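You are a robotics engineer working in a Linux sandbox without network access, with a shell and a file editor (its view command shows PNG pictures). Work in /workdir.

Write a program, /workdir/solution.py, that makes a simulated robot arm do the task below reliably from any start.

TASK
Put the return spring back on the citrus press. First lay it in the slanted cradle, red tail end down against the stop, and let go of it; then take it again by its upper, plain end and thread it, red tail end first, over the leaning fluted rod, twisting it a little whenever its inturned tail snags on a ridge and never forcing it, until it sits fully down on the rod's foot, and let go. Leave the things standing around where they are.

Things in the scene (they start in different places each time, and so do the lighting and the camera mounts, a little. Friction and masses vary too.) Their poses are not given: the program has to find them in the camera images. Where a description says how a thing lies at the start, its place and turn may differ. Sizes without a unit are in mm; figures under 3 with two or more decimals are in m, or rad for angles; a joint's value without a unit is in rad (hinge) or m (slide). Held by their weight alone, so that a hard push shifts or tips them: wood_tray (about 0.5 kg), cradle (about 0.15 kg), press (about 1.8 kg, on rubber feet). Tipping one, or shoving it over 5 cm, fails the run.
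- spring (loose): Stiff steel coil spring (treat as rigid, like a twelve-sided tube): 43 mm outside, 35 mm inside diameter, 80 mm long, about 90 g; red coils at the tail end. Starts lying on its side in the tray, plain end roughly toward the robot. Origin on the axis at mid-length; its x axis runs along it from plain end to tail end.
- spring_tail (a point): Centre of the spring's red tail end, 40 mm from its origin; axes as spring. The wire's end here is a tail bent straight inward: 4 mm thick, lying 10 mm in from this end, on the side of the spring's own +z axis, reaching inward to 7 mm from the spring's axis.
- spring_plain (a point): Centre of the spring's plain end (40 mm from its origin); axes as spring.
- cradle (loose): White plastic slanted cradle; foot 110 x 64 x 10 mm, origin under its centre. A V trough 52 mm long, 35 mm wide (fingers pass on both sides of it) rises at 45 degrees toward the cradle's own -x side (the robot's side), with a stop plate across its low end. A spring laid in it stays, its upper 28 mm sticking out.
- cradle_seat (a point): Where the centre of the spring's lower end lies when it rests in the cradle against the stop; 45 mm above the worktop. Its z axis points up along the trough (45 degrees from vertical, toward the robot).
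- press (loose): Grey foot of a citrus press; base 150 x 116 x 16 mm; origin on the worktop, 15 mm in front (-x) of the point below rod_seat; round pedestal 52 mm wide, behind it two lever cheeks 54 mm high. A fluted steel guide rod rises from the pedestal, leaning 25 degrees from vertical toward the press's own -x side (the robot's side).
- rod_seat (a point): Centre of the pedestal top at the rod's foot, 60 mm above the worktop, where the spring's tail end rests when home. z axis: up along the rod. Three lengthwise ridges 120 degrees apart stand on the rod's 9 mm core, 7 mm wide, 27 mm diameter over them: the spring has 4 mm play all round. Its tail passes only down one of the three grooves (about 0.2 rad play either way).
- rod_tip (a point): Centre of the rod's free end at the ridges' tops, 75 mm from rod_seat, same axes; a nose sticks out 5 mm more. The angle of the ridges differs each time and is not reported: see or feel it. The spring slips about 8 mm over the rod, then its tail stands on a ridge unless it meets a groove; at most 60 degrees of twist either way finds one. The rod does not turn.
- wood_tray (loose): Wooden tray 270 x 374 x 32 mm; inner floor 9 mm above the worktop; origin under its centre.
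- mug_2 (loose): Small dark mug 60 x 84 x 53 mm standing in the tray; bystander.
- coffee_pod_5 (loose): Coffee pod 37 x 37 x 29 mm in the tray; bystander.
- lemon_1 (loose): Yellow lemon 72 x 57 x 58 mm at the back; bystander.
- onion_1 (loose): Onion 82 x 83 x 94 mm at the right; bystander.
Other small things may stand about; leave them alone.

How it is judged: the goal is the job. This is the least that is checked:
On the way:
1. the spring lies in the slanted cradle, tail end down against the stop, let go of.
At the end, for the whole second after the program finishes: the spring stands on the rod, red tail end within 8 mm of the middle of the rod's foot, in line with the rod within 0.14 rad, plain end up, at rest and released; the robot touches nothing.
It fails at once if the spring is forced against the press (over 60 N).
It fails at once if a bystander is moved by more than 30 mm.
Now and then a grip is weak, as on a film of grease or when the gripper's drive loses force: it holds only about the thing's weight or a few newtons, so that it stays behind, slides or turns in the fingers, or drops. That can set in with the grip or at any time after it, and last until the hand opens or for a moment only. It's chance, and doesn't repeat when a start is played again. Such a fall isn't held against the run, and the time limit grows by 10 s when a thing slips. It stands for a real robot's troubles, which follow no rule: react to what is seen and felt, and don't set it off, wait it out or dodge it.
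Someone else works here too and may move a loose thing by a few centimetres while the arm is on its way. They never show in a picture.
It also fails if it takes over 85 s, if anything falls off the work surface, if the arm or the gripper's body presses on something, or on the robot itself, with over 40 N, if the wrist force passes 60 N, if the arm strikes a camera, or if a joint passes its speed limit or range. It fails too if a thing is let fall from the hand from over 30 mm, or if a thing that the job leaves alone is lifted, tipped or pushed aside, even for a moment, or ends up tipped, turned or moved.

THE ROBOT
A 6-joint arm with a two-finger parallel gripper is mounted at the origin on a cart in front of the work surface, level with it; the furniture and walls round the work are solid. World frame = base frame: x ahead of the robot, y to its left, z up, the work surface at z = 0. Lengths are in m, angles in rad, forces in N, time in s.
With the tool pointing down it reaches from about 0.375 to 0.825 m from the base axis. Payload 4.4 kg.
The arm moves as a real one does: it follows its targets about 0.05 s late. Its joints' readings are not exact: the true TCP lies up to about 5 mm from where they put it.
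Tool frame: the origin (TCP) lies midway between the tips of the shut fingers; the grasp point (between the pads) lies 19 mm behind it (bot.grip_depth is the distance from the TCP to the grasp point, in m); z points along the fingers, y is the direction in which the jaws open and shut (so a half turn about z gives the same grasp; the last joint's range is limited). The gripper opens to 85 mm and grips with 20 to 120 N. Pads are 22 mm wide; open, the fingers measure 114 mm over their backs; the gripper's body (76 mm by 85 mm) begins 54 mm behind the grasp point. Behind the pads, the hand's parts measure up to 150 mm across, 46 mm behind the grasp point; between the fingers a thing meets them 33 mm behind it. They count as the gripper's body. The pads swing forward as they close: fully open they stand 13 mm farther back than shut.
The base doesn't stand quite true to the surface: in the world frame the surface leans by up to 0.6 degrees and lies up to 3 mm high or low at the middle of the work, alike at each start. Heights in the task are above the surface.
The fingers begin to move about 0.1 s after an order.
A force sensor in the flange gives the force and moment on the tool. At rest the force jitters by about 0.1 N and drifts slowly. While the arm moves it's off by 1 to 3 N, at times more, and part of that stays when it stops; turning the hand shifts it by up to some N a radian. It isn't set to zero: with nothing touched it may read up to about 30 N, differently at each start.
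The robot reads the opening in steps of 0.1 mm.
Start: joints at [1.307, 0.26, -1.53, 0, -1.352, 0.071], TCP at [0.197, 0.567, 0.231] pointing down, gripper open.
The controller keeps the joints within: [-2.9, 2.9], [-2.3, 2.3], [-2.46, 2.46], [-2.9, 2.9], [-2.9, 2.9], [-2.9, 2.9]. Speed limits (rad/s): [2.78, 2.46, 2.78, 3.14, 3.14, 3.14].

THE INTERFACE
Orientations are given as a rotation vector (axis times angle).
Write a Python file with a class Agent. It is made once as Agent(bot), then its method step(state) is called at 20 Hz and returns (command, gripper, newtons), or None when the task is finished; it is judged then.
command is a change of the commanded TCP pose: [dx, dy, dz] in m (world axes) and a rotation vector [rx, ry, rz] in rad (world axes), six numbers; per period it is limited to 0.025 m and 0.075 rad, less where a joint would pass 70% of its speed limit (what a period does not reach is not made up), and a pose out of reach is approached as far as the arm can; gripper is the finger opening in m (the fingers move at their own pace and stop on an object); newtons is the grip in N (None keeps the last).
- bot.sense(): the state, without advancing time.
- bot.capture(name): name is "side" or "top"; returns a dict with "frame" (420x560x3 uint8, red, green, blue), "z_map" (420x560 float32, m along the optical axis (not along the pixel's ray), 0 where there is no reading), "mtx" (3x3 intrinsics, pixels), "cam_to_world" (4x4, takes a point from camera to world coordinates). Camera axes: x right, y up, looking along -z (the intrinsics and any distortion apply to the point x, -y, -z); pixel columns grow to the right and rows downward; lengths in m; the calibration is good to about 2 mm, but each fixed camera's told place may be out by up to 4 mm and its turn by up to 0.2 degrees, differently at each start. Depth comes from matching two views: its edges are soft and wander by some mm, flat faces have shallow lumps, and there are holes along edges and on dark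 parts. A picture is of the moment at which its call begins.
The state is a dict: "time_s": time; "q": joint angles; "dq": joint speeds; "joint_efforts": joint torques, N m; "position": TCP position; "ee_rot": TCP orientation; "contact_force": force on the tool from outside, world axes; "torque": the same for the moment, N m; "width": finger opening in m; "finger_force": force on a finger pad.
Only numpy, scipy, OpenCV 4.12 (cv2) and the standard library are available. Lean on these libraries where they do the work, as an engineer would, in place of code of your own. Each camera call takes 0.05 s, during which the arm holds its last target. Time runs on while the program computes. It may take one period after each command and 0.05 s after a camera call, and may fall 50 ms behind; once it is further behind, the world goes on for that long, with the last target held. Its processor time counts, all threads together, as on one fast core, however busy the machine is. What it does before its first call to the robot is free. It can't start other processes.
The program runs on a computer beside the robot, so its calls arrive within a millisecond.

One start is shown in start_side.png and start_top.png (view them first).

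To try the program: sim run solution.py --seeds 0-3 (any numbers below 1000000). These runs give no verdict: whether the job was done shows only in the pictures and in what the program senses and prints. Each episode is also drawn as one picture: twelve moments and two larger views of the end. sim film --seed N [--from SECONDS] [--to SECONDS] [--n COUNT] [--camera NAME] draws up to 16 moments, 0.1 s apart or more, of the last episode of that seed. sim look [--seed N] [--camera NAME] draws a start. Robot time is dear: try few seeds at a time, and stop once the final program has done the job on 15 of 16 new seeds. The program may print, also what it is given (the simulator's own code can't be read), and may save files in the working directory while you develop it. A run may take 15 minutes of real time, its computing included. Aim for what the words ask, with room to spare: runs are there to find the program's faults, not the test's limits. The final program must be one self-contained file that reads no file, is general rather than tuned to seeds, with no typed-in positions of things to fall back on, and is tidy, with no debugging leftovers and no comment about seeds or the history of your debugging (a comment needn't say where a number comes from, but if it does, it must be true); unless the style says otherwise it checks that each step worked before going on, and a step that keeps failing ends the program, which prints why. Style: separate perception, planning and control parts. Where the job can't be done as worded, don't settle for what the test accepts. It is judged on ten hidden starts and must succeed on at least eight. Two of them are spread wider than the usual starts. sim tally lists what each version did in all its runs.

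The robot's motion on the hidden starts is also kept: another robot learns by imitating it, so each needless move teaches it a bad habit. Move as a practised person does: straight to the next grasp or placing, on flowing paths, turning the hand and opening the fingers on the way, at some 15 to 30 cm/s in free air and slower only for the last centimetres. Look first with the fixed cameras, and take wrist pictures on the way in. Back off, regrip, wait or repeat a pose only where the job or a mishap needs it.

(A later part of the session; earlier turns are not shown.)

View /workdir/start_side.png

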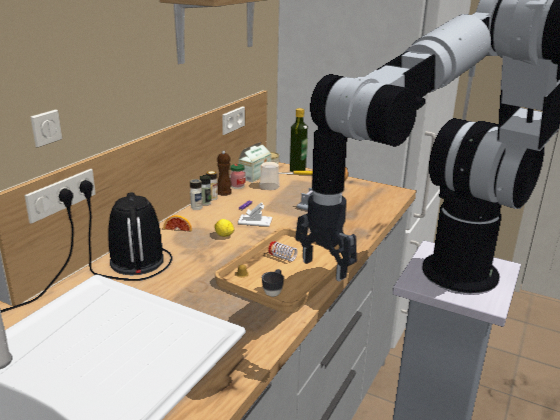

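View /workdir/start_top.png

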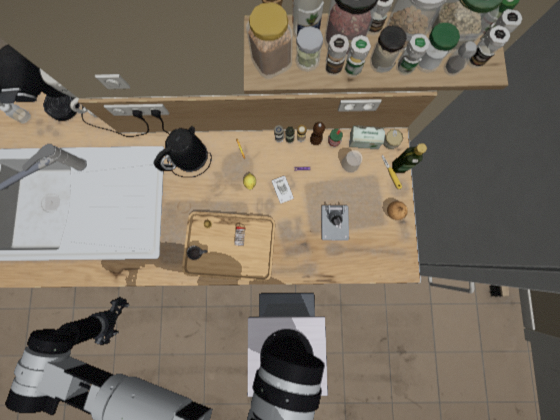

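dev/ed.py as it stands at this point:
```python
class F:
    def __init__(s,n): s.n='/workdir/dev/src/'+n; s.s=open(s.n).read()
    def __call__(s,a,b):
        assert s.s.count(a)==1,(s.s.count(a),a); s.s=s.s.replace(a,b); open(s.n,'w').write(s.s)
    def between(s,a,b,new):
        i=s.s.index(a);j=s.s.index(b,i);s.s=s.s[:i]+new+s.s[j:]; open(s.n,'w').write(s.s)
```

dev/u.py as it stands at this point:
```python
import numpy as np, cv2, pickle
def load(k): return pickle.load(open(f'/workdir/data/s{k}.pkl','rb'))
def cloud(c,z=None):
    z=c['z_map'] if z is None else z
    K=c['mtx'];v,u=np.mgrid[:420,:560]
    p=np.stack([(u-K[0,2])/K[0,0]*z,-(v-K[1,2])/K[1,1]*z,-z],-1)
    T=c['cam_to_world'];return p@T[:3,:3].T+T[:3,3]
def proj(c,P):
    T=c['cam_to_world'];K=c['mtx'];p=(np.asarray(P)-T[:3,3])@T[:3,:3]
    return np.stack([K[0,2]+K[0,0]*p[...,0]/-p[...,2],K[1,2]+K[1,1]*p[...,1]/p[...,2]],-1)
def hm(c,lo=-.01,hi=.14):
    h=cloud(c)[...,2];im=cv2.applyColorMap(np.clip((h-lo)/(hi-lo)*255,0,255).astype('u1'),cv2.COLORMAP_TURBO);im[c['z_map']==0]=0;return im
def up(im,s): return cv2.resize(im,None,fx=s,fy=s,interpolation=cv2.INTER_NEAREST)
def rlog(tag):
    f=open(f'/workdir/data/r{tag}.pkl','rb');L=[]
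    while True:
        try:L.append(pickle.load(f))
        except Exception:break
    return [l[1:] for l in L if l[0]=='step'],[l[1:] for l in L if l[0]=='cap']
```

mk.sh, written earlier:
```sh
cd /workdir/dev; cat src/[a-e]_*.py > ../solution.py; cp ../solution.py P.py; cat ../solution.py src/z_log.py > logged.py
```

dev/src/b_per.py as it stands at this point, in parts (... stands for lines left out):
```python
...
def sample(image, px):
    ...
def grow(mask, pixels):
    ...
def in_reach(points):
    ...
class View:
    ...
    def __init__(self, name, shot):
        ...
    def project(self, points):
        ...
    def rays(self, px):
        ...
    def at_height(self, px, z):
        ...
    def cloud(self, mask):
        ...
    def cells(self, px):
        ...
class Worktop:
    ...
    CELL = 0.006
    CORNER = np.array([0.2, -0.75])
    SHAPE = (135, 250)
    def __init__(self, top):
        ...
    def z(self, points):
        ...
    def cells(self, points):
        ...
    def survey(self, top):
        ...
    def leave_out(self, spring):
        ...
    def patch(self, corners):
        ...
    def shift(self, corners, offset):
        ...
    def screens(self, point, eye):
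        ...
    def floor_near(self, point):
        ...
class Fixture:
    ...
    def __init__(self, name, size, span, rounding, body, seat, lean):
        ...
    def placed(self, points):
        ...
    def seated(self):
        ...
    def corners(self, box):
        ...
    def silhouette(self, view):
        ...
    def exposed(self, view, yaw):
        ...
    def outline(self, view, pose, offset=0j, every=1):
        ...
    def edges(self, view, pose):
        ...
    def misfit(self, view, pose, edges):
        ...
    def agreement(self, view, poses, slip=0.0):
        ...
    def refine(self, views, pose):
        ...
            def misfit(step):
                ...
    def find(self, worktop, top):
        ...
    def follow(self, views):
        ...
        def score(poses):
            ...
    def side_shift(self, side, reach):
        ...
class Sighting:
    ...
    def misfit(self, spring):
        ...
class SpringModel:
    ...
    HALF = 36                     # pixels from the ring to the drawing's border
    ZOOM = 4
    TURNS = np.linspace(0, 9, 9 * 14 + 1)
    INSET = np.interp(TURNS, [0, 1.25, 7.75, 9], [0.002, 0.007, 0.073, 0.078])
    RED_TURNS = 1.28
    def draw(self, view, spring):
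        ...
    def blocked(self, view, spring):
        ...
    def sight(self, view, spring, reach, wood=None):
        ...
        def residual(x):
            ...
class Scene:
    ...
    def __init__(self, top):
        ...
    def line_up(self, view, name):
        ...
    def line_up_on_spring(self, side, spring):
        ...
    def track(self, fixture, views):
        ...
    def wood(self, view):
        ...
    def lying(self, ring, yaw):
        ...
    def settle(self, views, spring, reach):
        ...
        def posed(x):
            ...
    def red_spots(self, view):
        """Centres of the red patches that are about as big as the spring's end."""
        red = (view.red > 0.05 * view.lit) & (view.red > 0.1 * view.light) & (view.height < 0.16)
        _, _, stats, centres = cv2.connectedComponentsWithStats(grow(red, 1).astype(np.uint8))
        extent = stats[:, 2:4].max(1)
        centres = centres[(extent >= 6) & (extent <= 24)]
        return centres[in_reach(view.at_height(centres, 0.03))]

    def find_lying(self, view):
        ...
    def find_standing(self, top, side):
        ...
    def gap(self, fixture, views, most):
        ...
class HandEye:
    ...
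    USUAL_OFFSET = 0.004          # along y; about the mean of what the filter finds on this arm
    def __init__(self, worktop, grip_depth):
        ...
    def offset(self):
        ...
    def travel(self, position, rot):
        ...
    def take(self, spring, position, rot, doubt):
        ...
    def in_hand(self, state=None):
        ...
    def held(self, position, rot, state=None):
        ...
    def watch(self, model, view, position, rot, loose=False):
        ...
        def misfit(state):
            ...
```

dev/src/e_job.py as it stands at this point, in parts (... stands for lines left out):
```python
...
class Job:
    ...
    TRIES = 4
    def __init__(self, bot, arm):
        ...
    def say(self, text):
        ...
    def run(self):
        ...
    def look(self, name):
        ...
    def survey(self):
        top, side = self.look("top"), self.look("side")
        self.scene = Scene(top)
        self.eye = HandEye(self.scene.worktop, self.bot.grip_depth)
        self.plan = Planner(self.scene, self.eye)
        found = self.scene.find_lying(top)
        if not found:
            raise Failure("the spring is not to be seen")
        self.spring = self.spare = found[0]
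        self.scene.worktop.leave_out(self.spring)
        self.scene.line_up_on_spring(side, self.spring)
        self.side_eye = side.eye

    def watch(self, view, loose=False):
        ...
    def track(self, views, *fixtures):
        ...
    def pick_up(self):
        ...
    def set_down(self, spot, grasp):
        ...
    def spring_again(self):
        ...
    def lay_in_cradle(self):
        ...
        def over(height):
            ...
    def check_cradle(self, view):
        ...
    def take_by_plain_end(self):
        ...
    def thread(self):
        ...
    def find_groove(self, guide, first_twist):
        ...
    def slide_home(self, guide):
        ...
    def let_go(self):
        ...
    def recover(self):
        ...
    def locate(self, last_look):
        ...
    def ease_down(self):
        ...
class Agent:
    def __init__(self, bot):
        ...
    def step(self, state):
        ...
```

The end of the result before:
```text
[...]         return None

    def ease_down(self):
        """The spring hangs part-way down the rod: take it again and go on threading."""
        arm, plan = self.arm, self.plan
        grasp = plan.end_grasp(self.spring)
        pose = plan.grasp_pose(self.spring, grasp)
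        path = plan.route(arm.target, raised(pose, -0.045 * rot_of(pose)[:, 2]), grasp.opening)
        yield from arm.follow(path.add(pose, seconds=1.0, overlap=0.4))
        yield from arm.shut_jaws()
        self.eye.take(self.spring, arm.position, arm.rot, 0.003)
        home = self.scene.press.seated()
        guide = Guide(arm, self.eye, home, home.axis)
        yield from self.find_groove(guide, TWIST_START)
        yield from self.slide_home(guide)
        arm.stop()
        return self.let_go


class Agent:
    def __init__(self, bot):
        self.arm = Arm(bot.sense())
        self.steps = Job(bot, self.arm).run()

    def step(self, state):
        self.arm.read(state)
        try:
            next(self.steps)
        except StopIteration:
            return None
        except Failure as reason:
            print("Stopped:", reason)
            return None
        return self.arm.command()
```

```bash
cd /workdir/dev; python3 - <<'E'
from ed import F
f=F('e_job.py')
f('''        self.spring = None        # where it was last''','''        self.scene = self.eye = self.plan = self.side_eye = None
        self.spring = None        # where it was last''')
f('''        """A picture, which remembers where the hand was at that moment."""
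        state = self.bot.sense()
        view = View(name, self.bot.capture(name))
        view.hand = state["position"], Rotation.from_rotvec(state["ee_rot"]).as_matrix()
        return view
''','''        state = self.bot.sense()
        hand = state["position"], Rotation.from_rotvec(state["ee_rot"]).as_matrix()
        return View(name, self.bot.capture(name), hand)
''')
f('f"the spring has slipped {1000 * slip:.0f} mm in the fingers"','f"the spring seems to have slid {1000 * slip:.0f} mm in the fingers"')
f('''        self.say("the spring lies in the cradle" + ("" if self.laid else ", but not against the stop"))
''','''        if self.laid:
            self.say("the spring lies in the cradle")
''')
f("        return self.thread if self.laid else self.lay_in_cradle\n",'''        if not self.laid:
            raise Mishap("the spring did not lie against the cradle's stop")
        return self.thread
''')
f('''> 0.005:
                return self.lay_in_cradle
''','''> 0.005:
                raise Mishap("the spring no longer sits right in the fingers")
''')
f("                found = [scene.find_lying(top) or (last_look and scene.find_lying(side)), scene.find_standing(top, side)]\n",
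"""                lying = scene.find_lying(top) or (scene.find_lying(side) if last_look else None)
                found = [lying, scene.find_standing(top, side)]
""")
f=F('b_per.py')
f('''    def __init__(self, name, shot):
        self.name = name
''','''    def __init__(self, name, shot, hand):
        self.name = name
        self.hand = hand          # the TCP's position and orientation at that moment
''')
E
sh mk.sh; cd ..; awk 'length>120' solution.py; grep -n -i -E 'seed|debug|todo|open\(' solution.py; sim run solution.py --seeds 100-107
```

```text
seed 100: ran (26.01 s, 0.16 s of it while the program computed)
  peaks (forces smoothed over 0.04 s; joint_speed as a share of its limit): {'wrist_N': 17.39, 'joint_speed': 0.45}
  printed:
     10.7 s: the spring lies in the cradle
     24.6 s: the spring sits on the rod's foot
seed 101: ran (21.66 s, 0.21 s of it while the program computed)
  peaks (forces smoothed over 0.04 s; joint_speed as a share of its limit): {'wrist_N': 16.37, 'joint_speed': 0.48}
  printed:
     10.3 s: the spring lies in the cradle
     20.3 s: the spring sits on the rod's foot
seed 102: ran (33.42 s, 0.17 s of it while the program computed)
  peaks (forces smoothed over 0.04 s; joint_speed as a share of its limit): {'wrist_N': 20.44, 'joint_speed': 0.48}; upsets: ['cradle was moved 26 mm at 6.4 s']
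  printed:
      7.6 s: the cradle has been moved
     11.0 s: the spring lies in the cradle
     32.0 s: the spring sits on the rod's foot
seed 103: ran (20.84 s, 0.19 s of it while the program computed)
  peaks (forces smoothed over 0.04 s; joint_speed as a share of its limit): {'wrist_N': 12.5, 'joint_speed': 0.48}; upsets: ['cradle was moved 18 mm at 6.3 s']
  printed:
      7.5 s: the cradle has been moved
     10.7 s: the spring lies in the cradle
     19.4 s: the spring sits on the rod's foot
seed 104: ran (22.56 s, 0.21 s of it while the program computed)
  peaks (forces smoothed over 0.04 s; joint_speed as a share of its limit): {'wrist_N': 30.71, 'joint_speed': 0.52}
  printed:
     10.5 s: the spring lies in the cradle
     21.2 s: the spring sits on the rod's foot
seed 105: ran (21.47 s, 0.17 s of it while the program computed)
  peaks (forces smoothed over 0.04 s; joint_speed as a share of its limit): {'wrist_N': 14.18, 'joint_speed': 0.5}; upsets: ['cradle was moved 29 mm at 6.7 s']
  printed:
      7.6 s: the cradle has been moved
     11.4 s: the spring lies in the cradle
     20.1 s: the spring sits on the rod's foot
seed 106: ran (21.47 s, 0.17 s of it while the program computed)
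  peaks (forces smoothed over 0.04 s; joint_speed as a share of its limit): {'wrist_N': 19.28, 'joint_speed': 0.47}
  printed:
     10.4 s: the spring lies in the cradle
     20.1 s: the spring sits on the rod's foot
seed 107: ran (23.41 s, 0.21 s of it while the program computed)
  peaks (forces smoothed over 0.04 s; joint_speed as a share of its limit): {'wrist_N': 14.98, 'joint_speed': 0.48}
  printed:
     10.0 s: the spring lies in the cradle
     22.0 s: the spring sits on the rod's foot
seed 100 drawn, picture: /workdir/pics/film_81_100.png
seed 101 drawn, picture: /workdir/pics/film_81_101.png
seed 102 drawn, picture: /workdir/pics/film_81_102.png
seed 103 drawn, picture: /workdir/pics/film_81_103.png
seed 104 drawn, picture: /workdir/pics/film_81_104.png
seed 105 drawn, picture: /workdir/pics/film_81_105.png
seed 106 drawn, picture: /workdir/pics/film_81_106.png
seed 107 drawn, picture: /workdir/pics/film_81_107.png
8 run
```

```bash
cd /workdir; sim run solution.py --seeds 108-115; sim film --seed 102 --from 13 --to 32 --n 16 --camera side
```

```text
seed 108: ran (21.78 s, 0.18 s of it while the program computed)
  peaks (forces smoothed over 0.04 s; joint_speed as a share of its limit): {'wrist_N': 13.43, 'joint_speed': 0.45}; upsets: ['cradle was moved 27 mm at 5.9 s']
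  printed:
      7.1 s: the cradle has been moved
     10.6 s: the spring lies in the cradle
     20.4 s: the spring sits on the rod's foot
seed 109: ran (20.31 s, 0.21 s of it while the program computed)
  peaks (forces smoothed over 0.04 s; joint_speed as a share of its limit): {'wrist_N': 12.95, 'joint_speed': 0.44}
  printed:
     10.1 s: the spring lies in the cradle
     18.9 s: the spring sits on the rod's foot
seed 110: ran (20.04 s, 0.24 s of it while the program computed)
  peaks (forces smoothed over 0.04 s; joint_speed as a share of its limit): {'wrist_N': 14.34, 'joint_speed': 0.46}
  printed:
     10.0 s: the spring lies in the cradle
     18.6 s: the spring sits on the rod's foot
seed 111: ran (22.71 s, 0.21 s of it while the program computed)
  peaks (forces smoothed over 0.04 s; joint_speed as a share of its limit): {'wrist_N': 20.74, 'joint_speed': 0.47}
  printed:
     11.3 s: the spring lies in the cradle
     21.3 s: the spring sits on the rod's foot
seed 112: ran (23.22 s, 0.17 s of it while the program computed)
  peaks (forces smoothed over 0.04 s; joint_speed as a share of its limit): {'wrist_N': 18.07, 'joint_speed': 0.54}
  printed:
      9.4 s: the spring lies in the cradle
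     21.8 s: the spring sits on the rod's foot
seed 113: ran (21.0 s, 0.15 s of it while the program computed)
  peaks (forces smoothed over 0.04 s; joint_speed as a share of its limit): {'wrist_N': 15.48, 'joint_speed': 0.5}
  printed:
      9.8 s: the spring lies in the cradle
     19.6 s: the spring sits on the rod's foot
seed 114: ran (24.47 s, 0.17 s of it while the program computed)
  peaks (forces smoothed over 0.04 s; joint_speed as a share of its limit): {'wrist_N': 14.3, 'joint_speed': 0.48}
  printed:
     10.6 s: the spring lies in the cradle
     23.1 s: the spring sits on the rod's foot
seed 115: ran (1.57 s, 0.17 s of it while the program computed)
  peaks (forces smoothed over 0.04 s; joint_speed as a share of its limit): {'wrist_N': 0.03, 'joint_speed': 0.0}
  printed:
    Stopped: the spring is not to be seen
seed 108 drawn, picture: /workdir/pics/film_89_108.png
seed 109 drawn, picture: /workdir/pics/film_89_109.png
seed 110 drawn, picture: /workdir/pics/film_89_110.png
seed 111 drawn, picture: /workdir/pics/film_89_111.png
seed 112 drawn, picture: /workdir/pics/film_89_112.png
seed 113 drawn, picture: /workdir/pics/film_89_113.png
seed 114 drawn, picture: /workdir/pics/film_89_114.png
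8 run
picture: /workdir/pics/part_1_102.png
```

```bash
cd /workdir; cat dev/logged.py dev/src/z_look.py > dev/lookonly.py; sim run dev/lookonly.py --seeds 115 | tail -5; python3 - <<'E'
import cv2,numpy as np,glob
ims=[]
for s in range(100,115):
    im=cv2.imread(glob.glob(f'/workdir/pics/film_8[19]_{s}.png')[0])[675:,600:]
    c=cv2.resize(im[110:290,250:450],None,fx=1.9,fy=1.9,interpolation=cv2.INTER_CUBIC);cv2.putText(c,str(s),(3,18),0,.7,(0,255,255),2);ims.append(c)
cv2.imwrite('/workdir/b.png',np.vstack([np.hstack(ims[i:i+5]) for i in (0,5,10)]))
E
```

View /workdir/b.png

View /workdir/pics/part_1_102.png

```text
  peaks (forces smoothed over 0.04 s; joint_speed as a share of its limit): {'wrist_N': 0.03, 'joint_speed': 0.0}
  printed:
    LOG 016337
    Stopped: the spring is not to be seen
1 run
```

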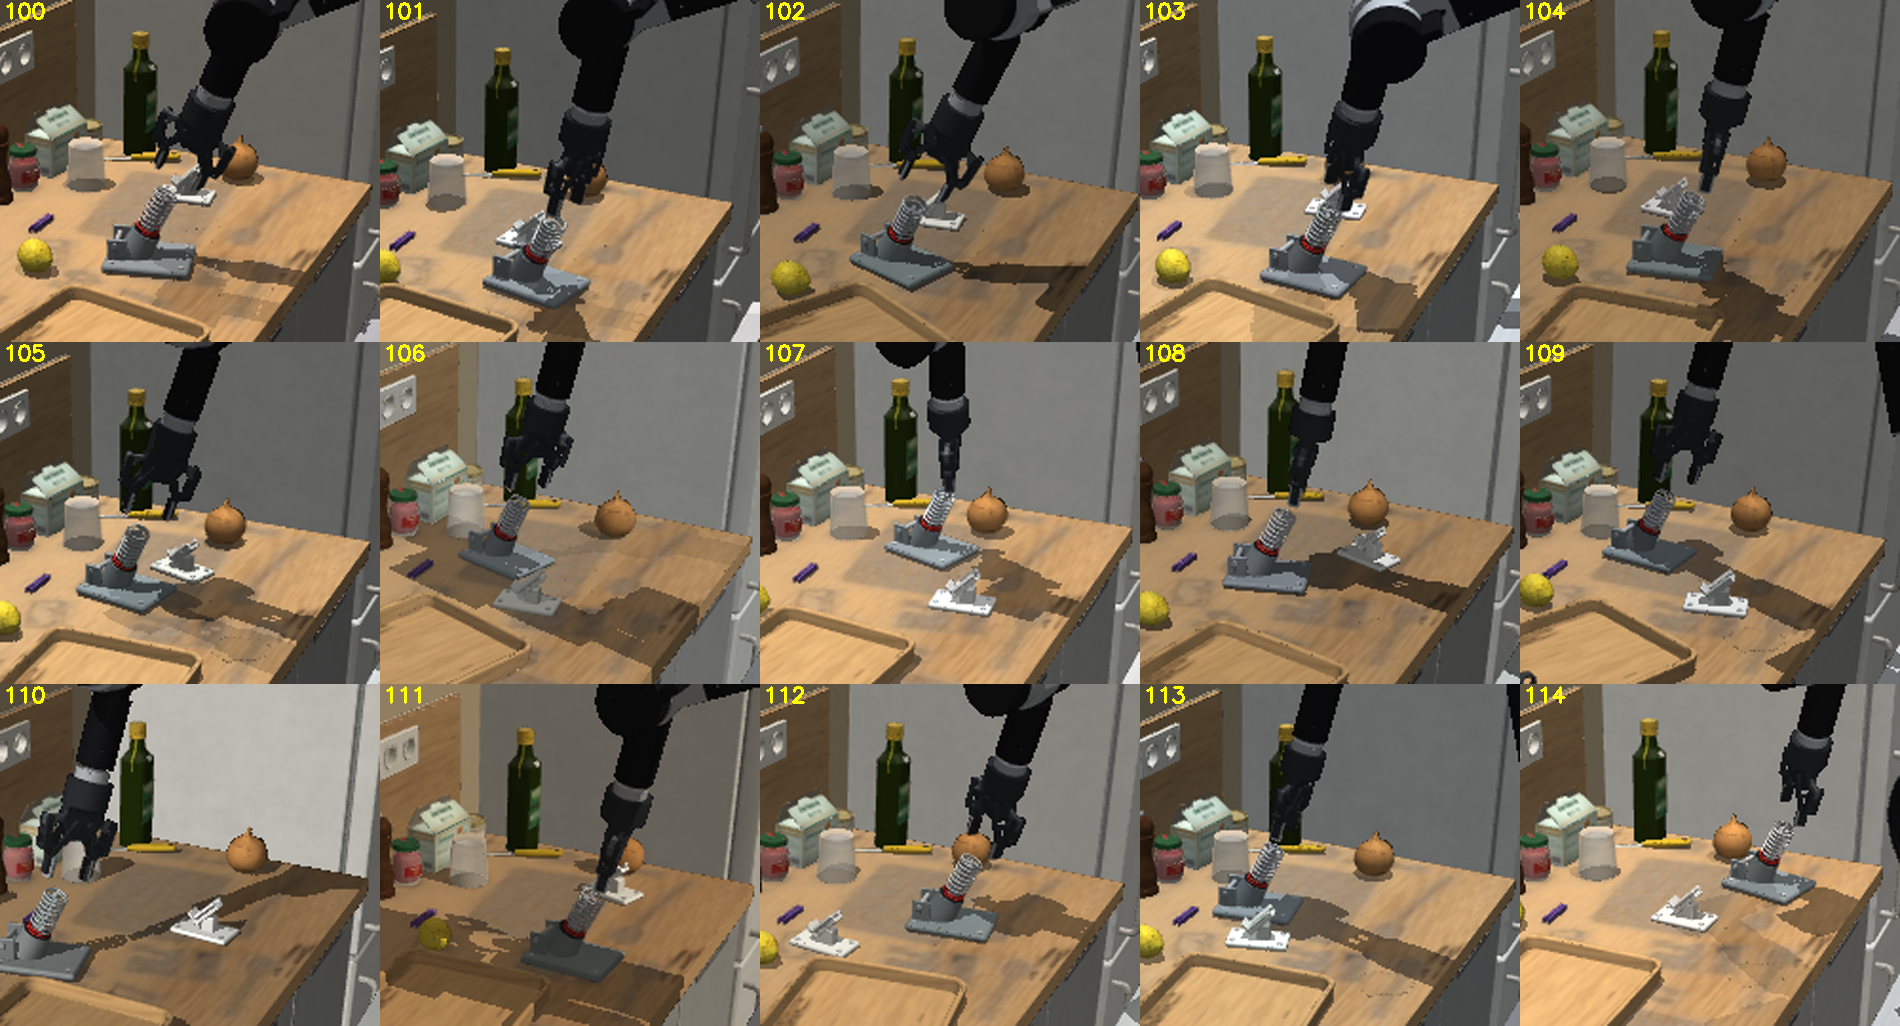

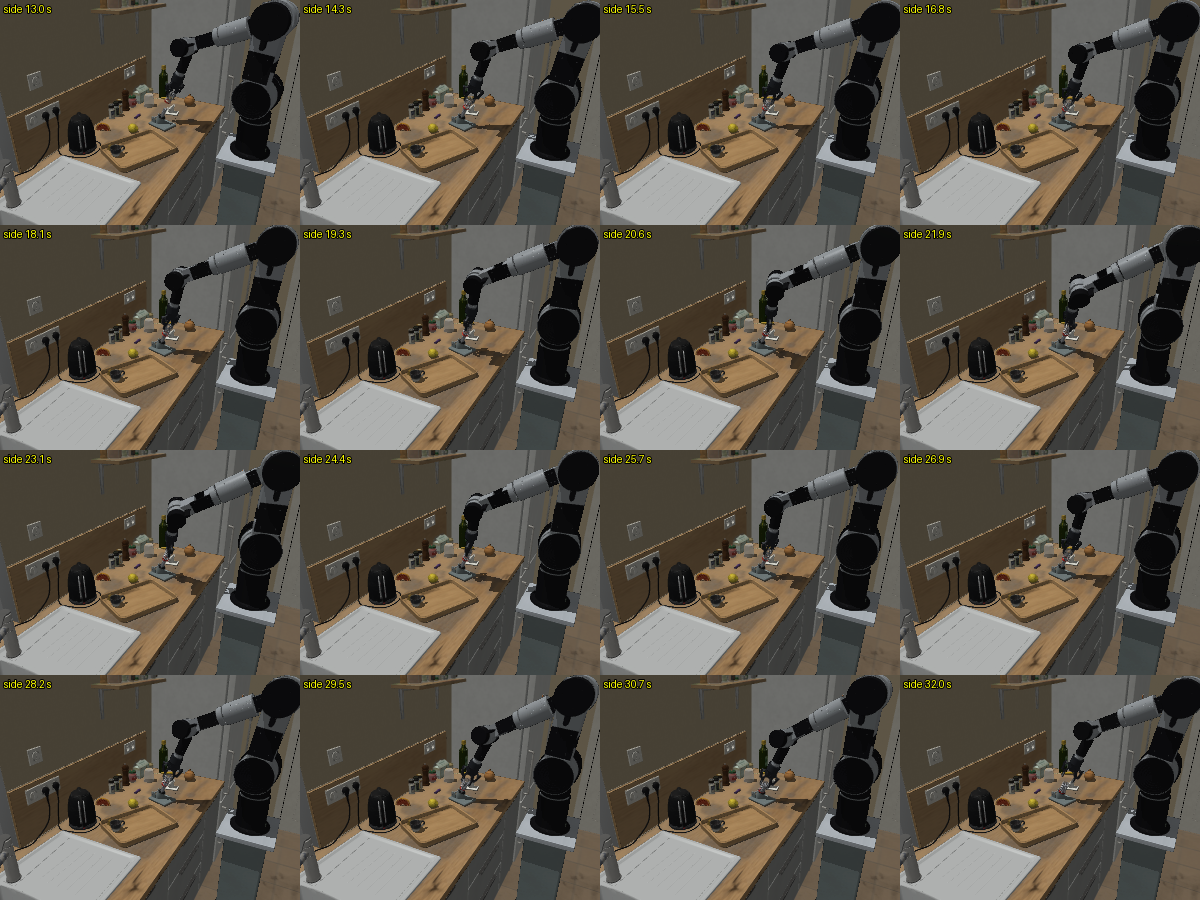

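```bash
cd /workdir/dev; cat > t31.py <<'E'
from u import *
from P import *
np.set_printoptions(precision=3,suppress=True)
log,caps=rlog('016337');c=caps[0][2];top=View('top',c,None);side=View('side',caps[1][2],None);sc=Scene(top);print(top.wood,top.lit,sc.red_spots(top))
o=Scene.settle
def st(s,v,sp,r):
    x=o(s,v,sp,r);print(sp.tail,sp.axis,x);return x
Scene.settle=st
print(sc.find_lying(top));print('side',sc.find_lying(side))
u,v=proj(c,[.55,.27,.03]).astype(int);s=(slice(v-45,v+45),slice(u-45,u+45))
g=lambda x:cv2.cvtColor(np.clip(x*255,0,255).astype('u1'),8)
cv2.imwrite('../a.png',np.hstack([up(c['frame'][s][...,::-1],7),up(g(top.warmth[s]/top.wood*.5+.25),7),up(g(top.red[s]/top.lit*5),7)]))
E
python3 t31.py
```

View /workdir/a.png

```text
0.10982924 475.0 [[336.051 140.103]]
[ 0.888 -0.222  0.026] [-0.94   0.342 -0.   ] None
None
[ 0.762 -0.088  0.026] [ 0.342 -0.94  -0.   ] None
[0.491 0.326 0.036] [ 1. -0. -0.] (Spring(tail=array([0.488, 0.323, 0.036]), axis=array([ 0.999,  0.039, -0.001])), np.float64(0.754548192024231))
[0.49  0.327 0.035] [ 0.94   0.342 -0.   ] (Spring(tail=array([0.487, 0.326, 0.035]), axis=array([0.992, 0.123, 0.003])), np.float64(0.7686014771461487))
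[0.775 0.486 0.028] [-0.94  -0.342 -0.   ] None
[0.781 0.493 0.028] [ 0.174  0.985 -0.   ] None
side (Spring(tail=array([0.487, 0.326, 0.035]), axis=array([0.992, 0.123, 0.003])), np.float64(0.7686014771461487))
```

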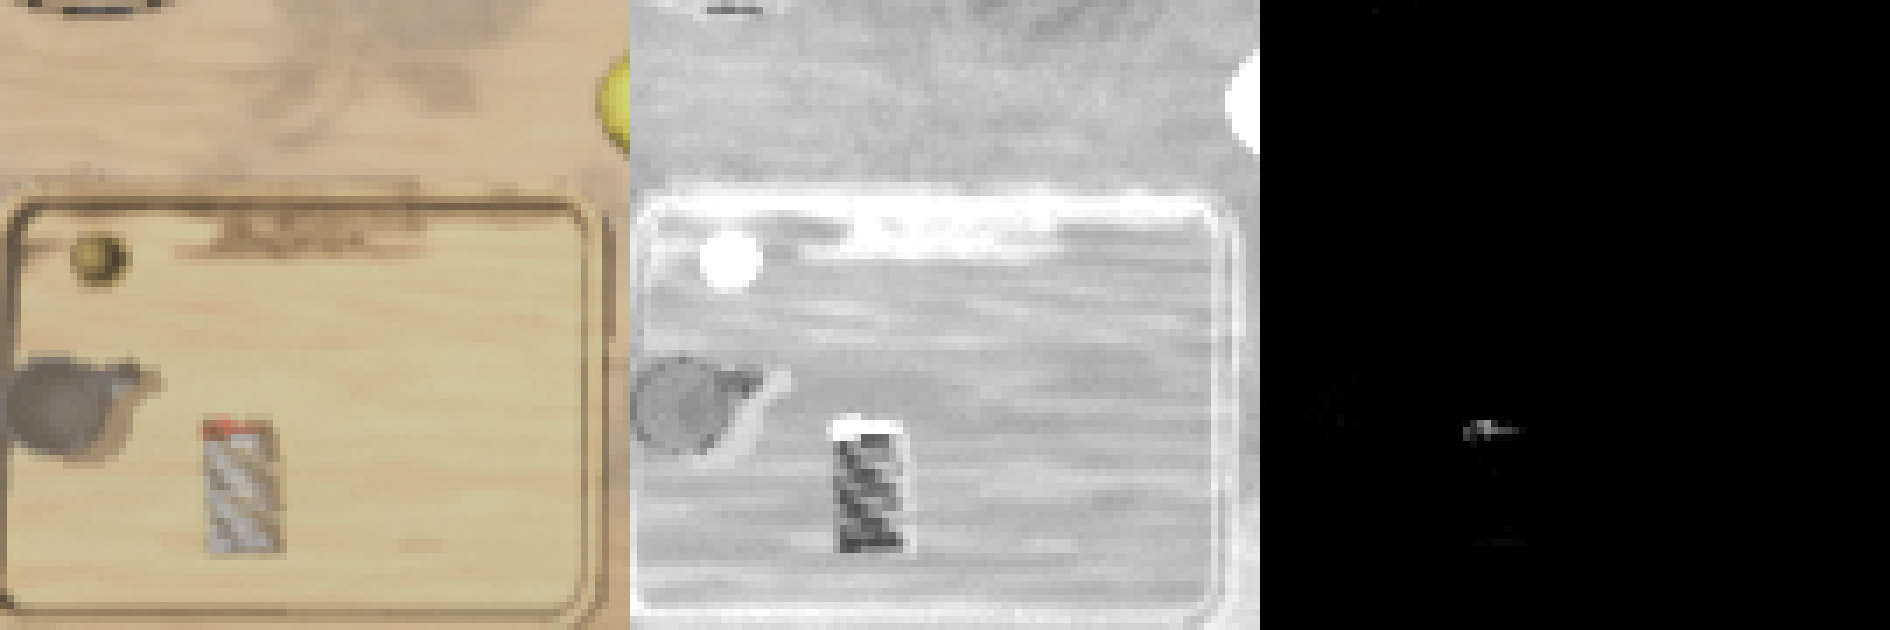

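```bash
cd /workdir/dev; cp P.py Pold.py; python3 - <<'E'
from ed import F
f=F('b_per.py')
f('''        red = (view.red > 0.05 * view.lit) & (view.red > 0.1 * view.light) & (view.height < 0.16)
        _, _, stats, centres = cv2.connectedComponentsWithStats(grow(red, 1).astype(np.uint8))
        extent = stats[:, 2:4].max(1)
        centres = centres[(extent >= 6) & (extent <= 24)]
''','''        red = (view.red > level * view.lit) & (view.red > 2 * level * view.light) & (view.height < 0.16)
        _, _, stats, centres = cv2.connectedComponentsWithStats(grow(red, 1).astype(np.uint8))
        extent = stats[:, 2:4].max(1)
        centres = centres[(extent >= 5) & (extent <= 24)]
''')
f("def red_spots(self, view):","def red_spots(self, view, level=0.05):")
f("def find_lying(self, view):","def find_lying(self, view, level=0.05):")
f("for spot in self.red_spots(view):","for spot in self.red_spots(view, level):")
f("if peak < 0.07 * view.lit:","if peak < 0.07 * view.lit:")
E
sh mk.sh; cat > t32.py <<'E'
from u import *
from P import *
import glob,os,time
np.set_printoptions(precision=3,suppress=True)
for p in sorted(glob.glob('../data/r*.pkl'),key=os.path.getmtime):
    log,caps=rlog(p[9:15]);c=caps[0][2];top=View('top',c,None);side=View('side',caps[1][2],None);sc=Scene(top);row=[]
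    for lv in (.05,.025):
        f=sc.find_lying(top,lv);row.append((len(sc.red_spots(top,lv)),f and round(float(f[1]),2)))
    s=sc.find_lying(side)
    if f:
        u,v=np.rint(top.project(f[0].ring)).astype(int);pk=np.sort(top.red[v-7:v+8,u-7:u+8].ravel())[-4:].mean()/top.lit
    print(p[9:15],row,'peak %.3f'%pk if f else '', 'side',s and (round(float(s[1]),2), f and (s[0].ring-f[0].ring)*1e3))
E
python3 t32.py
```

```text
012155 [(2, 0.8), (3, 0.8)] peak 0.203 side (0.75, array([-0.617, -7.115, -0.129]))
040996 [(2, 0.76), (3, 0.76)] peak 0.172 side (0.84, array([ 1.765, -4.188,  0.028]))
045825 [(2, 0.83), (3, 0.83)] peak 0.197 side (0.82, array([-11.385,  12.215,   0.012]))
003446 [(2, 0.78), (3, 0.78)] peak 0.247 side (0.83, array([-6.415, 17.328,  0.205]))
043864 [(1, 0.85), (2, 0.85)] peak 0.115 side (0.84, array([-1.042, -3.229,  0.05 ]))
018698 [(2, 0.8), (3, 0.81)] peak 0.184 side (0.66, array([  6.786, -10.346,  -0.061]))
103328 [(2, 0.79), (3, 0.79)] peak 0.208 side (0.81, array([ 4.016, -0.212,  0.057]))
024293 [(1, 0.81), (2, 0.81)] peak 0.206 side (0.87, array([ 4.683, -4.546, -0.13 ]))
029933 [(2, 0.81), (4, 0.81)] peak 0.151 side (0.87, array([-2.21 ,  5.354, -0.09 ]))
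067539 [(2, 0.82), (3, 0.82)] peak 0.241 side (0.87, array([12.284,  9.076,  0.05 ]))
002306 [(2, 0.79), (3, 0.79)] peak 0.191 side (0.78, array([ 0.969, -8.861, -0.053]))
044503 [(1, 0.8), (3, 0.8)] peak 0.196 side (0.85, array([-10.128,  15.334,   0.075]))
037622 [(2, 0.83), (4, 0.83)] peak 0.199 side (0.77, array([-0.933,  4.3  ,  0.028]))
055941 [(2, 0.86), (3, 0.87)] peak 0.182 side (0.81, array([ 6.2  , -4.667,  0.038]))
023552 [(2, 0.83), (4, 0.83)] peak 0.125 side (0.86, array([-9.817,  3.16 ,  0.059]))
064487 [(2, 0.85), (3, 0.85)] peak 0.218 side (0.8, array([0.833, 8.84 , 0.004]))
021202 [(2, 0.91), (4, 0.9)] peak 0.218 side (0.9, array([10.204,  3.301, -0.027]))
092797 [(1, 0.81), (2, 0.81)] peak 0.184 side (0.84, array([-10.849,  -2.62 ,  -0.111]))
006225 [(2, 0.82), (4, 0.83)] peak 0.160 side (0.86, array([-9.167,  7.571,  0.043]))
037915 [(1, 0.73), (4, 0.73)] peak 0.171 side (0.77, array([-3.579,  6.257,  0.134]))
132863 [(2, 0.78), (3, 0.78)] peak 0.152 side (0.87, array([-2.721, -0.612, -0.009]))
112125 [(3, 0.78), (4, 0.78)] peak 0.179 side (0.82, array([  5.353, -11.232,  -0.068]))
050310 [(2, 0.75), (4, 0.75)] peak 0.172 side (0.75, array([ 3.634, -1.461,  0.094]))
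018470 [(1, 0.79), (4, 0.79)] peak 0.162 side (0.69, array([-6.997,  7.807,  0.129]))
096126 [(2, 0.85), (4, 0.85)] peak 0.260 side (0.72, array([ 8.807, -2.016,  0.029]))
057183 [(1, 0.82), (2, 0.82)] peak 0.179 side (0.84, array([-14.08 ,   6.522,  -0.014]))
036526 [(2, 0.74), (3, 0.74)] peak 0.189 side (0.77, array([-6.598, 12.697,  0.055]))
048082 [(2, 0.86), (4, 0.86)] peak 0.180 side (0.77, array([ 4.711, -9.335, -0.087]))
014918 [(2, 0.82), (5, 0.82)] peak 0.167 side (0.82, array([ 11.862, -29.702,  -0.168]))
037485 [(2, 0.89), (4, 0.89)] peak 0.168 side (0.89, array([ 4.763, -5.476, -0.105]))
048542 [(2, 0.86), (3, 0.86)] peak 0.215 side (0.87, array([1.017, 3.075, 0.041]))
025052 [(1, 0.88), (4, 0.88)] peak 0.219 side (0.89, array([-11.255,   9.965,   0.012]))
116532 [(3, 0.87), (3, 0.87)] peak 0.239 side (0.71, array([-4.063,  6.339,  0.005]))
009025 [(3, 0.87), (4, 0.87)] peak 0.173 side (0.88, array([0.467, 5.453, 0.042]))
080910 [(2, 0.8), (5, 0.8)] peak 0.191 side (0.93, array([-1.138,  4.304, -0.099]))
016337 [(2, 0.71), (4, 0.71)] peak 0.096 side (0.77, array([-2.391,  5.117, -0.012]))
```

```bash
cd /workdir/dev; python3 - <<'E'
from ed import F
f=F('b_per.py')
f.between("    def red_spots(","        return centres[in_reach",'''    def red_spots(self, view):
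        """Centres of the red patches that are about as big as the spring's end, strong or washed out."""
        centres = np.zeros((0, 2))
        for level in (0.05, 0.025):
            red = (view.red > level * view.lit) & (view.red > 2 * level * view.light) & (view.height < 0.16)
            _, _, stats, spots = cv2.connectedComponentsWithStats(grow(red, 1).astype(np.uint8))
            extent = stats[:, 2:4].max(1)
            new = np.all(np.linalg.norm(spots[:, None] - centres, axis=2) > 5, axis=1)
            centres = np.vstack([centres, spots[(extent >= 6) & (extent <= 24) & new]])
''')
f("def find_lying(self, view, level=0.05):","def find_lying(self, view):")
f("self.red_spots(view, level):","self.red_spots(view):")
f("if peak < 0.07 * view.lit:","if peak < 0.05 * view.lit:")
f=F('e_job.py')
f('''        found = self.scene.find_lying(top)
''','''        found = self.scene.find_lying(top)
        if not found:
            lead = self.scene.find_lying(side)
            found = lead and self.scene.settle([top], lead[0], 9)
''')
E
sh mk.sh; cat > t33.py <<'E'
from u import *
from P import *
import Pold,glob,os,io,contextlib
class Bot:
    grip_depth=.019
    def __init__(s,caps,k): s.c={n:(st,c) for n,st,c in caps[:2]};s.k=k
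    def sense(s): return s.c['top'][0]
    def capture(s,n):
        c=dict(s.c[n][1]);f=c['frame'].astype(float);g=f.mean(2,keepdims=True);c['frame']=np.clip(g+s.k*(f-g),0,255).round().astype('u1');return c
for p in sorted(glob.glob('../data/r*.pkl'),key=os.path.getmtime):
    log,caps=rlog(p[9:15]);row=[];ref=None
    for M,k in ((Pold,1),(None,1),(None,.7),(None,.5),(None,1.3)):
        j=(M.Job if M else Job)(Bot(caps,k),None)
        try:
            j.survey();x=np.r_[j.spring.ring[:2],j.scene.cradle.pose[:2],j.scene.press.pose[:2]];ref=x if ref is None else ref;row.append('%.1f'%(1e3*np.abs(x-ref).max()))
        except Exception as e: row.append(str(e)[:22])
    print(p[9:15],row)
E
python3 t33.py
```

```text
012155 ['0.0', '0.0', '0.8', '0.1', '0.0']
040996 ['0.0', '0.0', '0.0', '0.0', '0.0']
045825 ['0.0', '0.0', '0.1', '0.1', '0.1']
003446 ['0.0', '0.0', '2.4', '2.4', '0.0']
043864 ['0.0', '0.0', '0.4', '0.1', '0.0']
018698 ['0.0', '0.0', '0.0', '1.2', '2.1']
103328 ['0.0', '0.0', '0.0', '0.0', '0.0']
024293 ['0.0', '0.0', '0.1', '0.1', '0.1']
029933 ['0.0', '0.0', '0.1', '0.1', '0.0']
067539 ['0.0', '0.0', '0.0', '0.1', '0.0']
002306 ['0.0', '0.0', '0.0', '2.8', '0.0']
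044503 ['0.0', '0.0', '0.0', '0.0', '0.1']
037622 ['0.0', '0.0', '0.0', '0.1', '0.0']
055941 ['0.0', '0.0', '0.0', '0.2', '0.0']
023552 ['0.0', '0.0', '0.1', '0.3', '0.1']
064487 ['0.0', '0.0', '0.0', '0.0', '0.0']
021202 ['0.0', '0.0', '0.1', '0.1', '0.3']
092797 ['0.0', '0.0', '0.0', '0.1', '0.0']
006225 ['0.0', '0.0', '1.7', '0.1', '0.1']
037915 ['0.0', '0.0', '1.3', '0.2', '0.0']
132863 ['0.0', '0.0', '0.0', '0.1', '0.1']
112125 ['0.0', '0.0', '0.0', '0.1', '0.0']
050310 ['0.0', '0.0', '0.3', '0.3', '0.1']
018470 ['0.0', '0.0', '0.4', '0.1', '0.0']
096126 ['0.0', '0.0', '0.0', '0.1', '0.0']
057183 ['0.0', '0.0', '0.1', '0.1', '0.0']
036526 ['0.0', '0.0', '0.0', '0.1', '2.1']
048082 ['0.0', '0.0', '0.0', '0.1', '0.0']
014918 ['0.0', '0.0', '0.0', '0.1', '0.0']
037485 ['0.0', '0.0', '2.2', '0.1', '0.0']
048542 ['0.0', '0.0', '0.1', '2.7', '2.9']
025052 ['0.0', '0.0', '0.4', '0.4', '0.1']
116532 ['0.0', '0.0', '0.0', '0.1', '0.0']
009025 ['0.0', '0.0', '0.1', '0.0', '0.1']
080910 ['0.0', '0.0', '0.2', '0.1', '0.0']
016337 ['the spring is not to b', '0.0', '1.0', 'the spring is not to b', '0.0']
```

```bash
cd /workdir; awk 'length>120' solution.py; sim run solution.py --seeds 115,200-207 | grep -v printed:
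```

```text
seed 115: ran (27.49 s, 0.19 s of it while the program computed)
  peaks (forces smoothed over 0.04 s; joint_speed as a share of its limit): {'wrist_N': 15.27, 'joint_speed': 0.48}
     11.1 s: the spring lies in the cradle
     22.5 s: the spring seems to have slid 5 mm in the fingers
     26.1 s: the spring sits on the rod's foot
seed 200: ran (22.16 s, 0.21 s of it while the program computed)
  peaks (forces smoothed over 0.04 s; joint_speed as a share of its limit): {'wrist_N': 19.65, 'joint_speed': 0.48}
     10.5 s: the spring lies in the cradle
     20.8 s: the spring sits on the rod's foot
seed 201: ran (25.37 s, 0.17 s of it while the program computed)
  peaks (forces smoothed over 0.04 s; joint_speed as a share of its limit): {'wrist_N': 16.96, 'joint_speed': 0.48}
     11.3 s: the spring lies in the cradle
     24.0 s: the spring sits on the rod's foot
seed 202: ran (28.15 s, 0.2 s of it while the program computed)
  peaks (forces smoothed over 0.04 s; joint_speed as a share of its limit): {'wrist_N': 19.01, 'joint_speed': 0.48}
     11.1 s: the spring lies in the cradle
     26.8 s: the spring sits on the rod's foot
seed 203: ran (25.54 s, 0.19 s of it while the program computed)
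  peaks (forces smoothed over 0.04 s; joint_speed as a share of its limit): {'wrist_N': 14.1, 'joint_speed': 0.48}; upsets: ['cradle was moved 23 mm at 5.9 s']
      6.7 s: the cradle has been moved
     10.3 s: the spring lies in the cradle
     24.1 s: the spring sits on the rod's foot
seed 204: ran (19.52 s, 0.17 s of it while the program computed)
  peaks (forces smoothed over 0.04 s; joint_speed as a share of its limit): {'wrist_N': 14.73, 'joint_speed': 0.47}
      9.7 s: the spring lies in the cradle
     18.1 s: the spring sits on the rod's foot
seed 205: ran (20.08 s, 0.18 s of it while the program computed)
  peaks (forces smoothed over 0.04 s; joint_speed as a share of its limit): {'wrist_N': 20.73, 'joint_speed': 0.48}; upsets: ['cradle was moved 21 mm at 5.2 s']
      5.9 s: the cradle has been moved
      9.1 s: the spring lies in the cradle
     18.7 s: the spring sits on the rod's foot
seed 206: ran (18.77 s, 0.17 s of it while the program computed)
  peaks (forces smoothed over 0.04 s; joint_speed as a share of its limit): {'wrist_N': 23.51, 'joint_speed': 0.5}; upsets: ['cradle was moved 22 mm at 5.3 s']
      6.2 s: the cradle has been moved
      9.2 s: the spring lies in the cradle
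     17.4 s: the spring sits on the rod's foot
seed 207: ran (22.77 s, 0.23 s of it while the program computed)
  peaks (forces smoothed over 0.04 s; joint_speed as a share of its limit): {'wrist_N': 12.82, 'joint_speed': 0.46}; upsets: ['cradle was moved 16 mm at 2.4 s']
      4.5 s: the cradle has been moved
      8.7 s: the spring lies in the cradle
     21.4 s: the spring sits on the rod's foot
seed 115 drawn, picture: /workdir/pics/film_99_115.png
seed 200 drawn, picture: /workdir/pics/film_99_200.png
seed 201 drawn, picture: /workdir/pics/film_99_201.png
seed 202 drawn, picture: /workdir/pics/film_99_202.png
seed 203 drawn, picture: /workdir/pics/film_99_203.png
seed 204 drawn, picture: /workdir/pics/film_99_204.png
seed 205 drawn, picture: /workdir/pics/film_99_205.png
seed 206 drawn, picture: /workdir/pics/film_99_206.png
seed 207 drawn, picture: /workdir/pics/film_99_207.png
9 run
```

```bash
cd /workdir; sim run solution.py --seeds 208-215 | grep -v printed:; sim tally | tail -8; python3 - <<'E'
import cv2,numpy as np,glob,os
ims=[]
for s in range(200,216):
    p=max(glob.glob(f'/workdir/pics/film_*_{s}.png'),key=os.path.getmtime,default=None)
    if not p: ims.append(ims[0]*0);continue
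    im=cv2.imread(p)[675:,600:]
    c=cv2.resize(im[110:290,240:460],None,fx=1.9,fy=1.9,interpolation=cv2.INTER_CUBIC);cv2.putText(c,str(s),(3,18),0,.7,(0,255,255),2);ims.append(c)
cv2.imwrite('/workdir/b.png',np.vstack([np.hstack(ims[i:i+4]) for i in (0,4,8,12)]))
E
```

View /workdir/b.png

```text
seed 208: ran (24.57 s, 0.22 s of it while the program computed)
  peaks (forces smoothed over 0.04 s; joint_speed as a share of its limit): {'wrist_N': 20.05, 'joint_speed': 0.49}
      9.8 s: the spring lies in the cradle
     23.2 s: the spring sits on the rod's foot
seed 209: ran (20.34 s, 0.14 s of it while the program computed)
  peaks (forces smoothed over 0.04 s; joint_speed as a share of its limit): {'wrist_N': 15.76, 'joint_speed': 0.48}
     10.5 s: the spring lies in the cradle
     18.9 s: the spring sits on the rod's foot
seed 210: ran (23.9 s, 0.15 s of it while the program computed)
  peaks (forces smoothed over 0.04 s; joint_speed as a share of its limit): {'wrist_N': 14.48, 'joint_speed': 0.48}; upsets: ['cradle was moved 23 mm at 7.1 s']
      8.2 s: the cradle has been moved
     11.8 s: the spring lies in the cradle
     22.5 s: the spring sits on the rod's foot
seed 211: ran (21.67 s, 0.17 s of it while the program computed)
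  peaks (forces smoothed over 0.04 s; joint_speed as a share of its limit): {'wrist_N': 14.97, 'joint_speed': 0.54}; upsets: ['cradle was moved 22 mm at 5.2 s']
      5.9 s: the cradle has been moved
      6.2 s: the cradle has been moved
      9.2 s: the spring lies in the cradle
     20.3 s: the spring sits on the rod's foot
seed 212: ran (22.28 s, 0.23 s of it while the program computed)
  peaks (forces smoothed over 0.04 s; joint_speed as a share of its limit): {'wrist_N': 13.74, 'joint_speed': 0.48}
      9.7 s: the spring lies in the cradle
     20.9 s: the spring sits on the rod's foot
seed 213: ran (20.62 s, 0.27 s of it while the program computed)
  peaks (forces smoothed over 0.04 s; joint_speed as a share of its limit): {'wrist_N': 13.89, 'joint_speed': 0.48}
     10.6 s: the spring lies in the cradle
     19.2 s: the spring sits on the rod's foot
seed 214: ran (25.36 s, 0.21 s of it while the program computed)
  peaks (forces smoothed over 0.04 s; joint_speed as a share of its limit): {'wrist_N': 13.79, 'joint_speed': 0.48}; upsets: ['cradle was moved 24 mm at 6.9 s']
      7.9 s: the cradle has been moved
     11.6 s: the spring lies in the cradle
     24.0 s: the spring sits on the rod's foot
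seed 215: ran (22.32 s, 0.17 s of it while the program computed)
  peaks (forces smoothed over 0.04 s; joint_speed as a share of its limit): {'wrist_N': 15.09, 'joint_speed': 0.48}; upsets: ['cradle was moved 25 mm at 6.3 s']
      7.7 s: the cradle has been moved
     11.3 s: the spring lies in the cradle
     20.9 s: the spring sits on the rod's foot
seed 208 drawn, picture: /workdir/pics/film_107_208.png
seed 209 drawn, picture: /workdir/pics/film_107_209.png
seed 210 drawn, picture: /workdir/pics/film_107_210.png
seed 211 drawn, picture: /workdir/pics/film_107_211.png
seed 212 drawn, picture: /workdir/pics/film_107_212.png
seed 213 drawn, picture: /workdir/pics/film_107_213.png
seed 214 drawn, picture: /workdir/pics/film_107_214.png
seed 215 drawn, picture: /workdir/pics/film_107_215.png
8 run
version 11, dev/inject.py: 7 runs, on seeds 18-24; peak wrist force 62 N, highest fall 69 mm, largest shift of a thing to be left alone 0 mm
version 12, dev/inject.py: 3 runs, on seeds 18-19,24; peak wrist force 68 N, highest fall 77 mm, largest shift of a thing to be left alone 0 mm
version 13, dev/inject.py: 6 runs, on seeds 19,23-27; peak wrist force 69 N, highest fall 100 mm, largest shift of a thing to be left alone 5 mm
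version 14, dev/inject.py: 3 runs, on seeds 23,25,27; peak wrist force 19 N, highest fall 89 mm, largest shift of a thing to be left alone 0 mm
version 15, dev/detour.py: 1 runs, on seeds 28; peak wrist force 27 N, highest fall 2 mm, largest shift of a thing to be left alone 0 mm
version 16, solution.py: 16 runs, on seeds 100-115; peak wrist force 31 N, highest fall 0 mm, largest shift of a thing to be left alone 0 mm
version 17, dev/lookonly.py: 1 runs, on seeds 115; peak wrist force 0 N, highest fall 0 mm, largest shift of a thing to be left alone 0 mm
version 18, solution.py as it stands: 17 runs, on seeds 115,200-215; peak wrist force 24 N, highest fall 0 mm, largest shift of a thing to be left alone 0 mm
```

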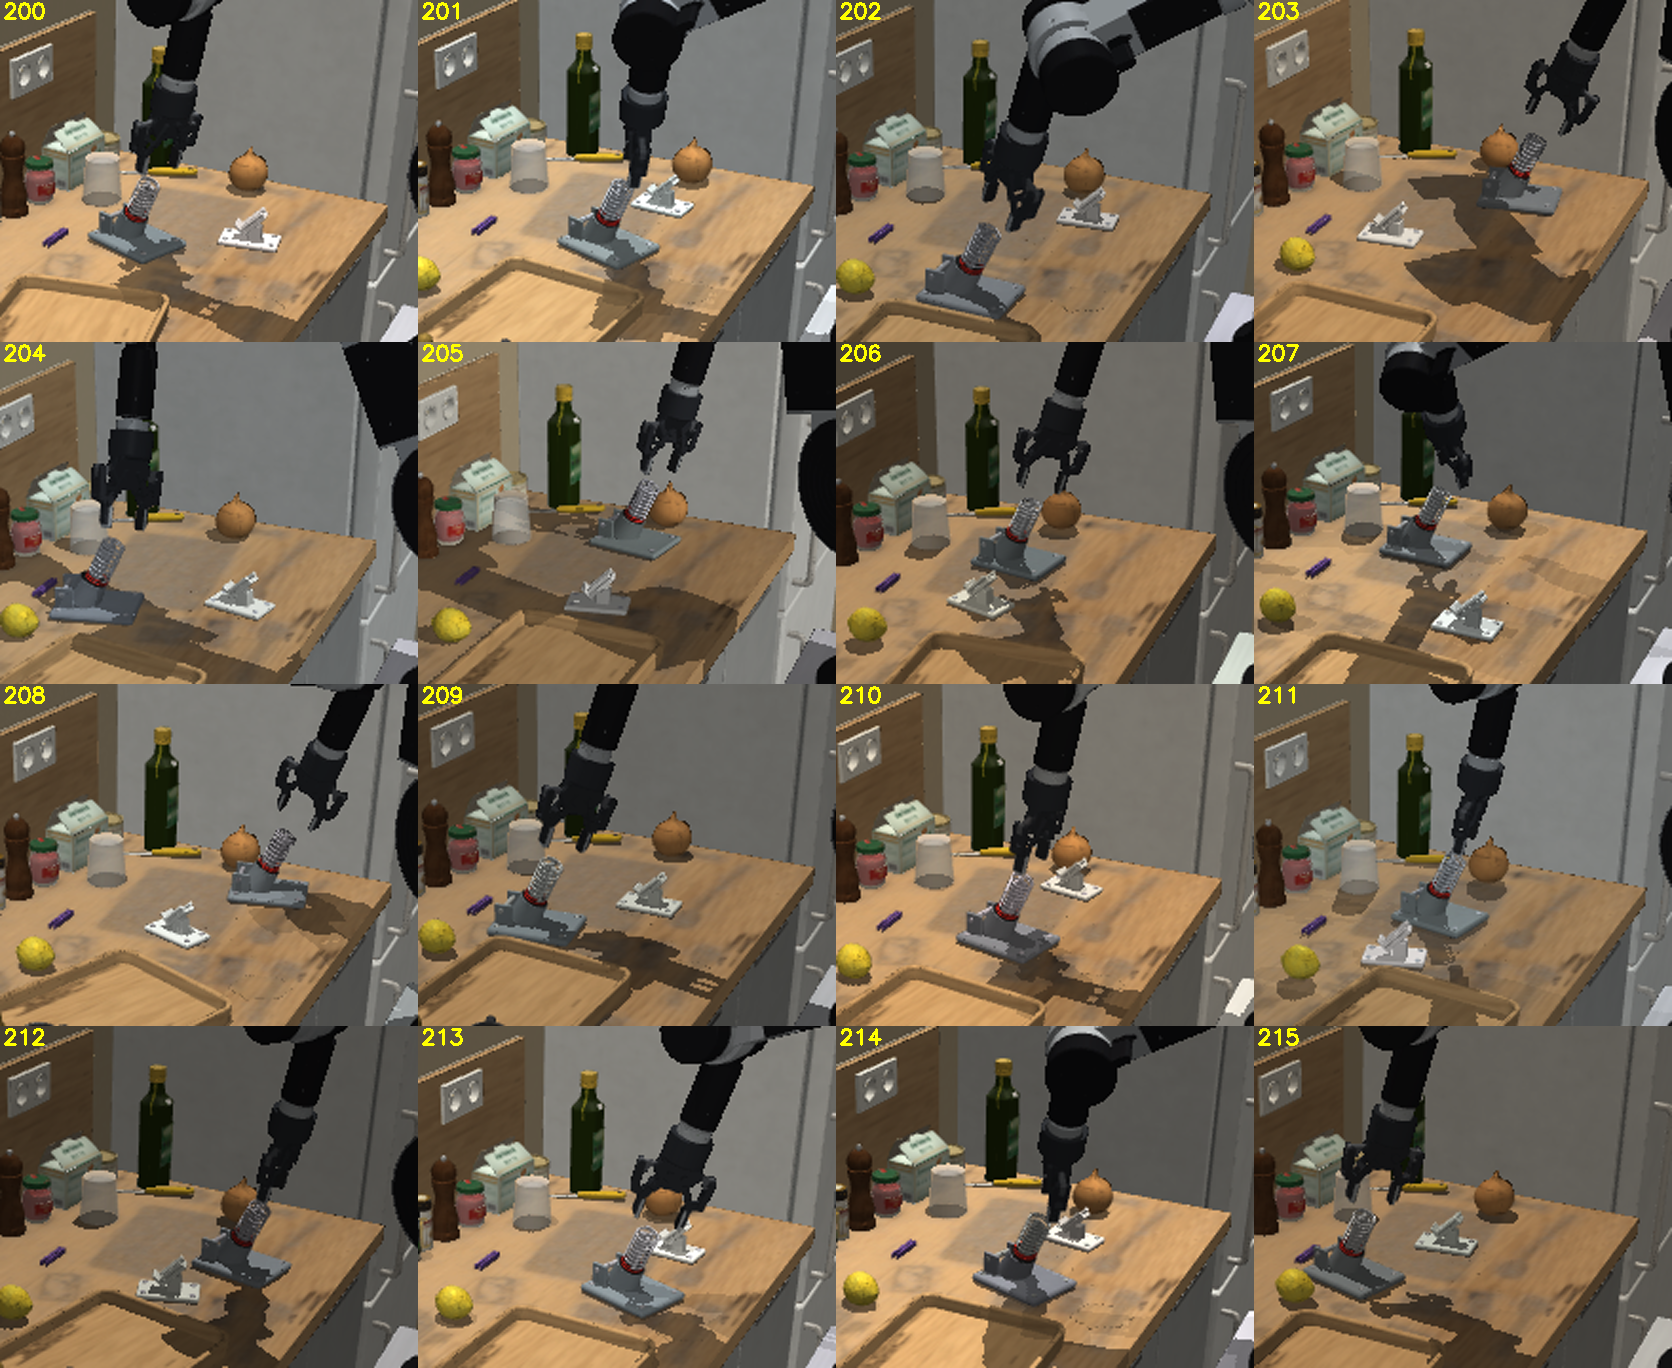

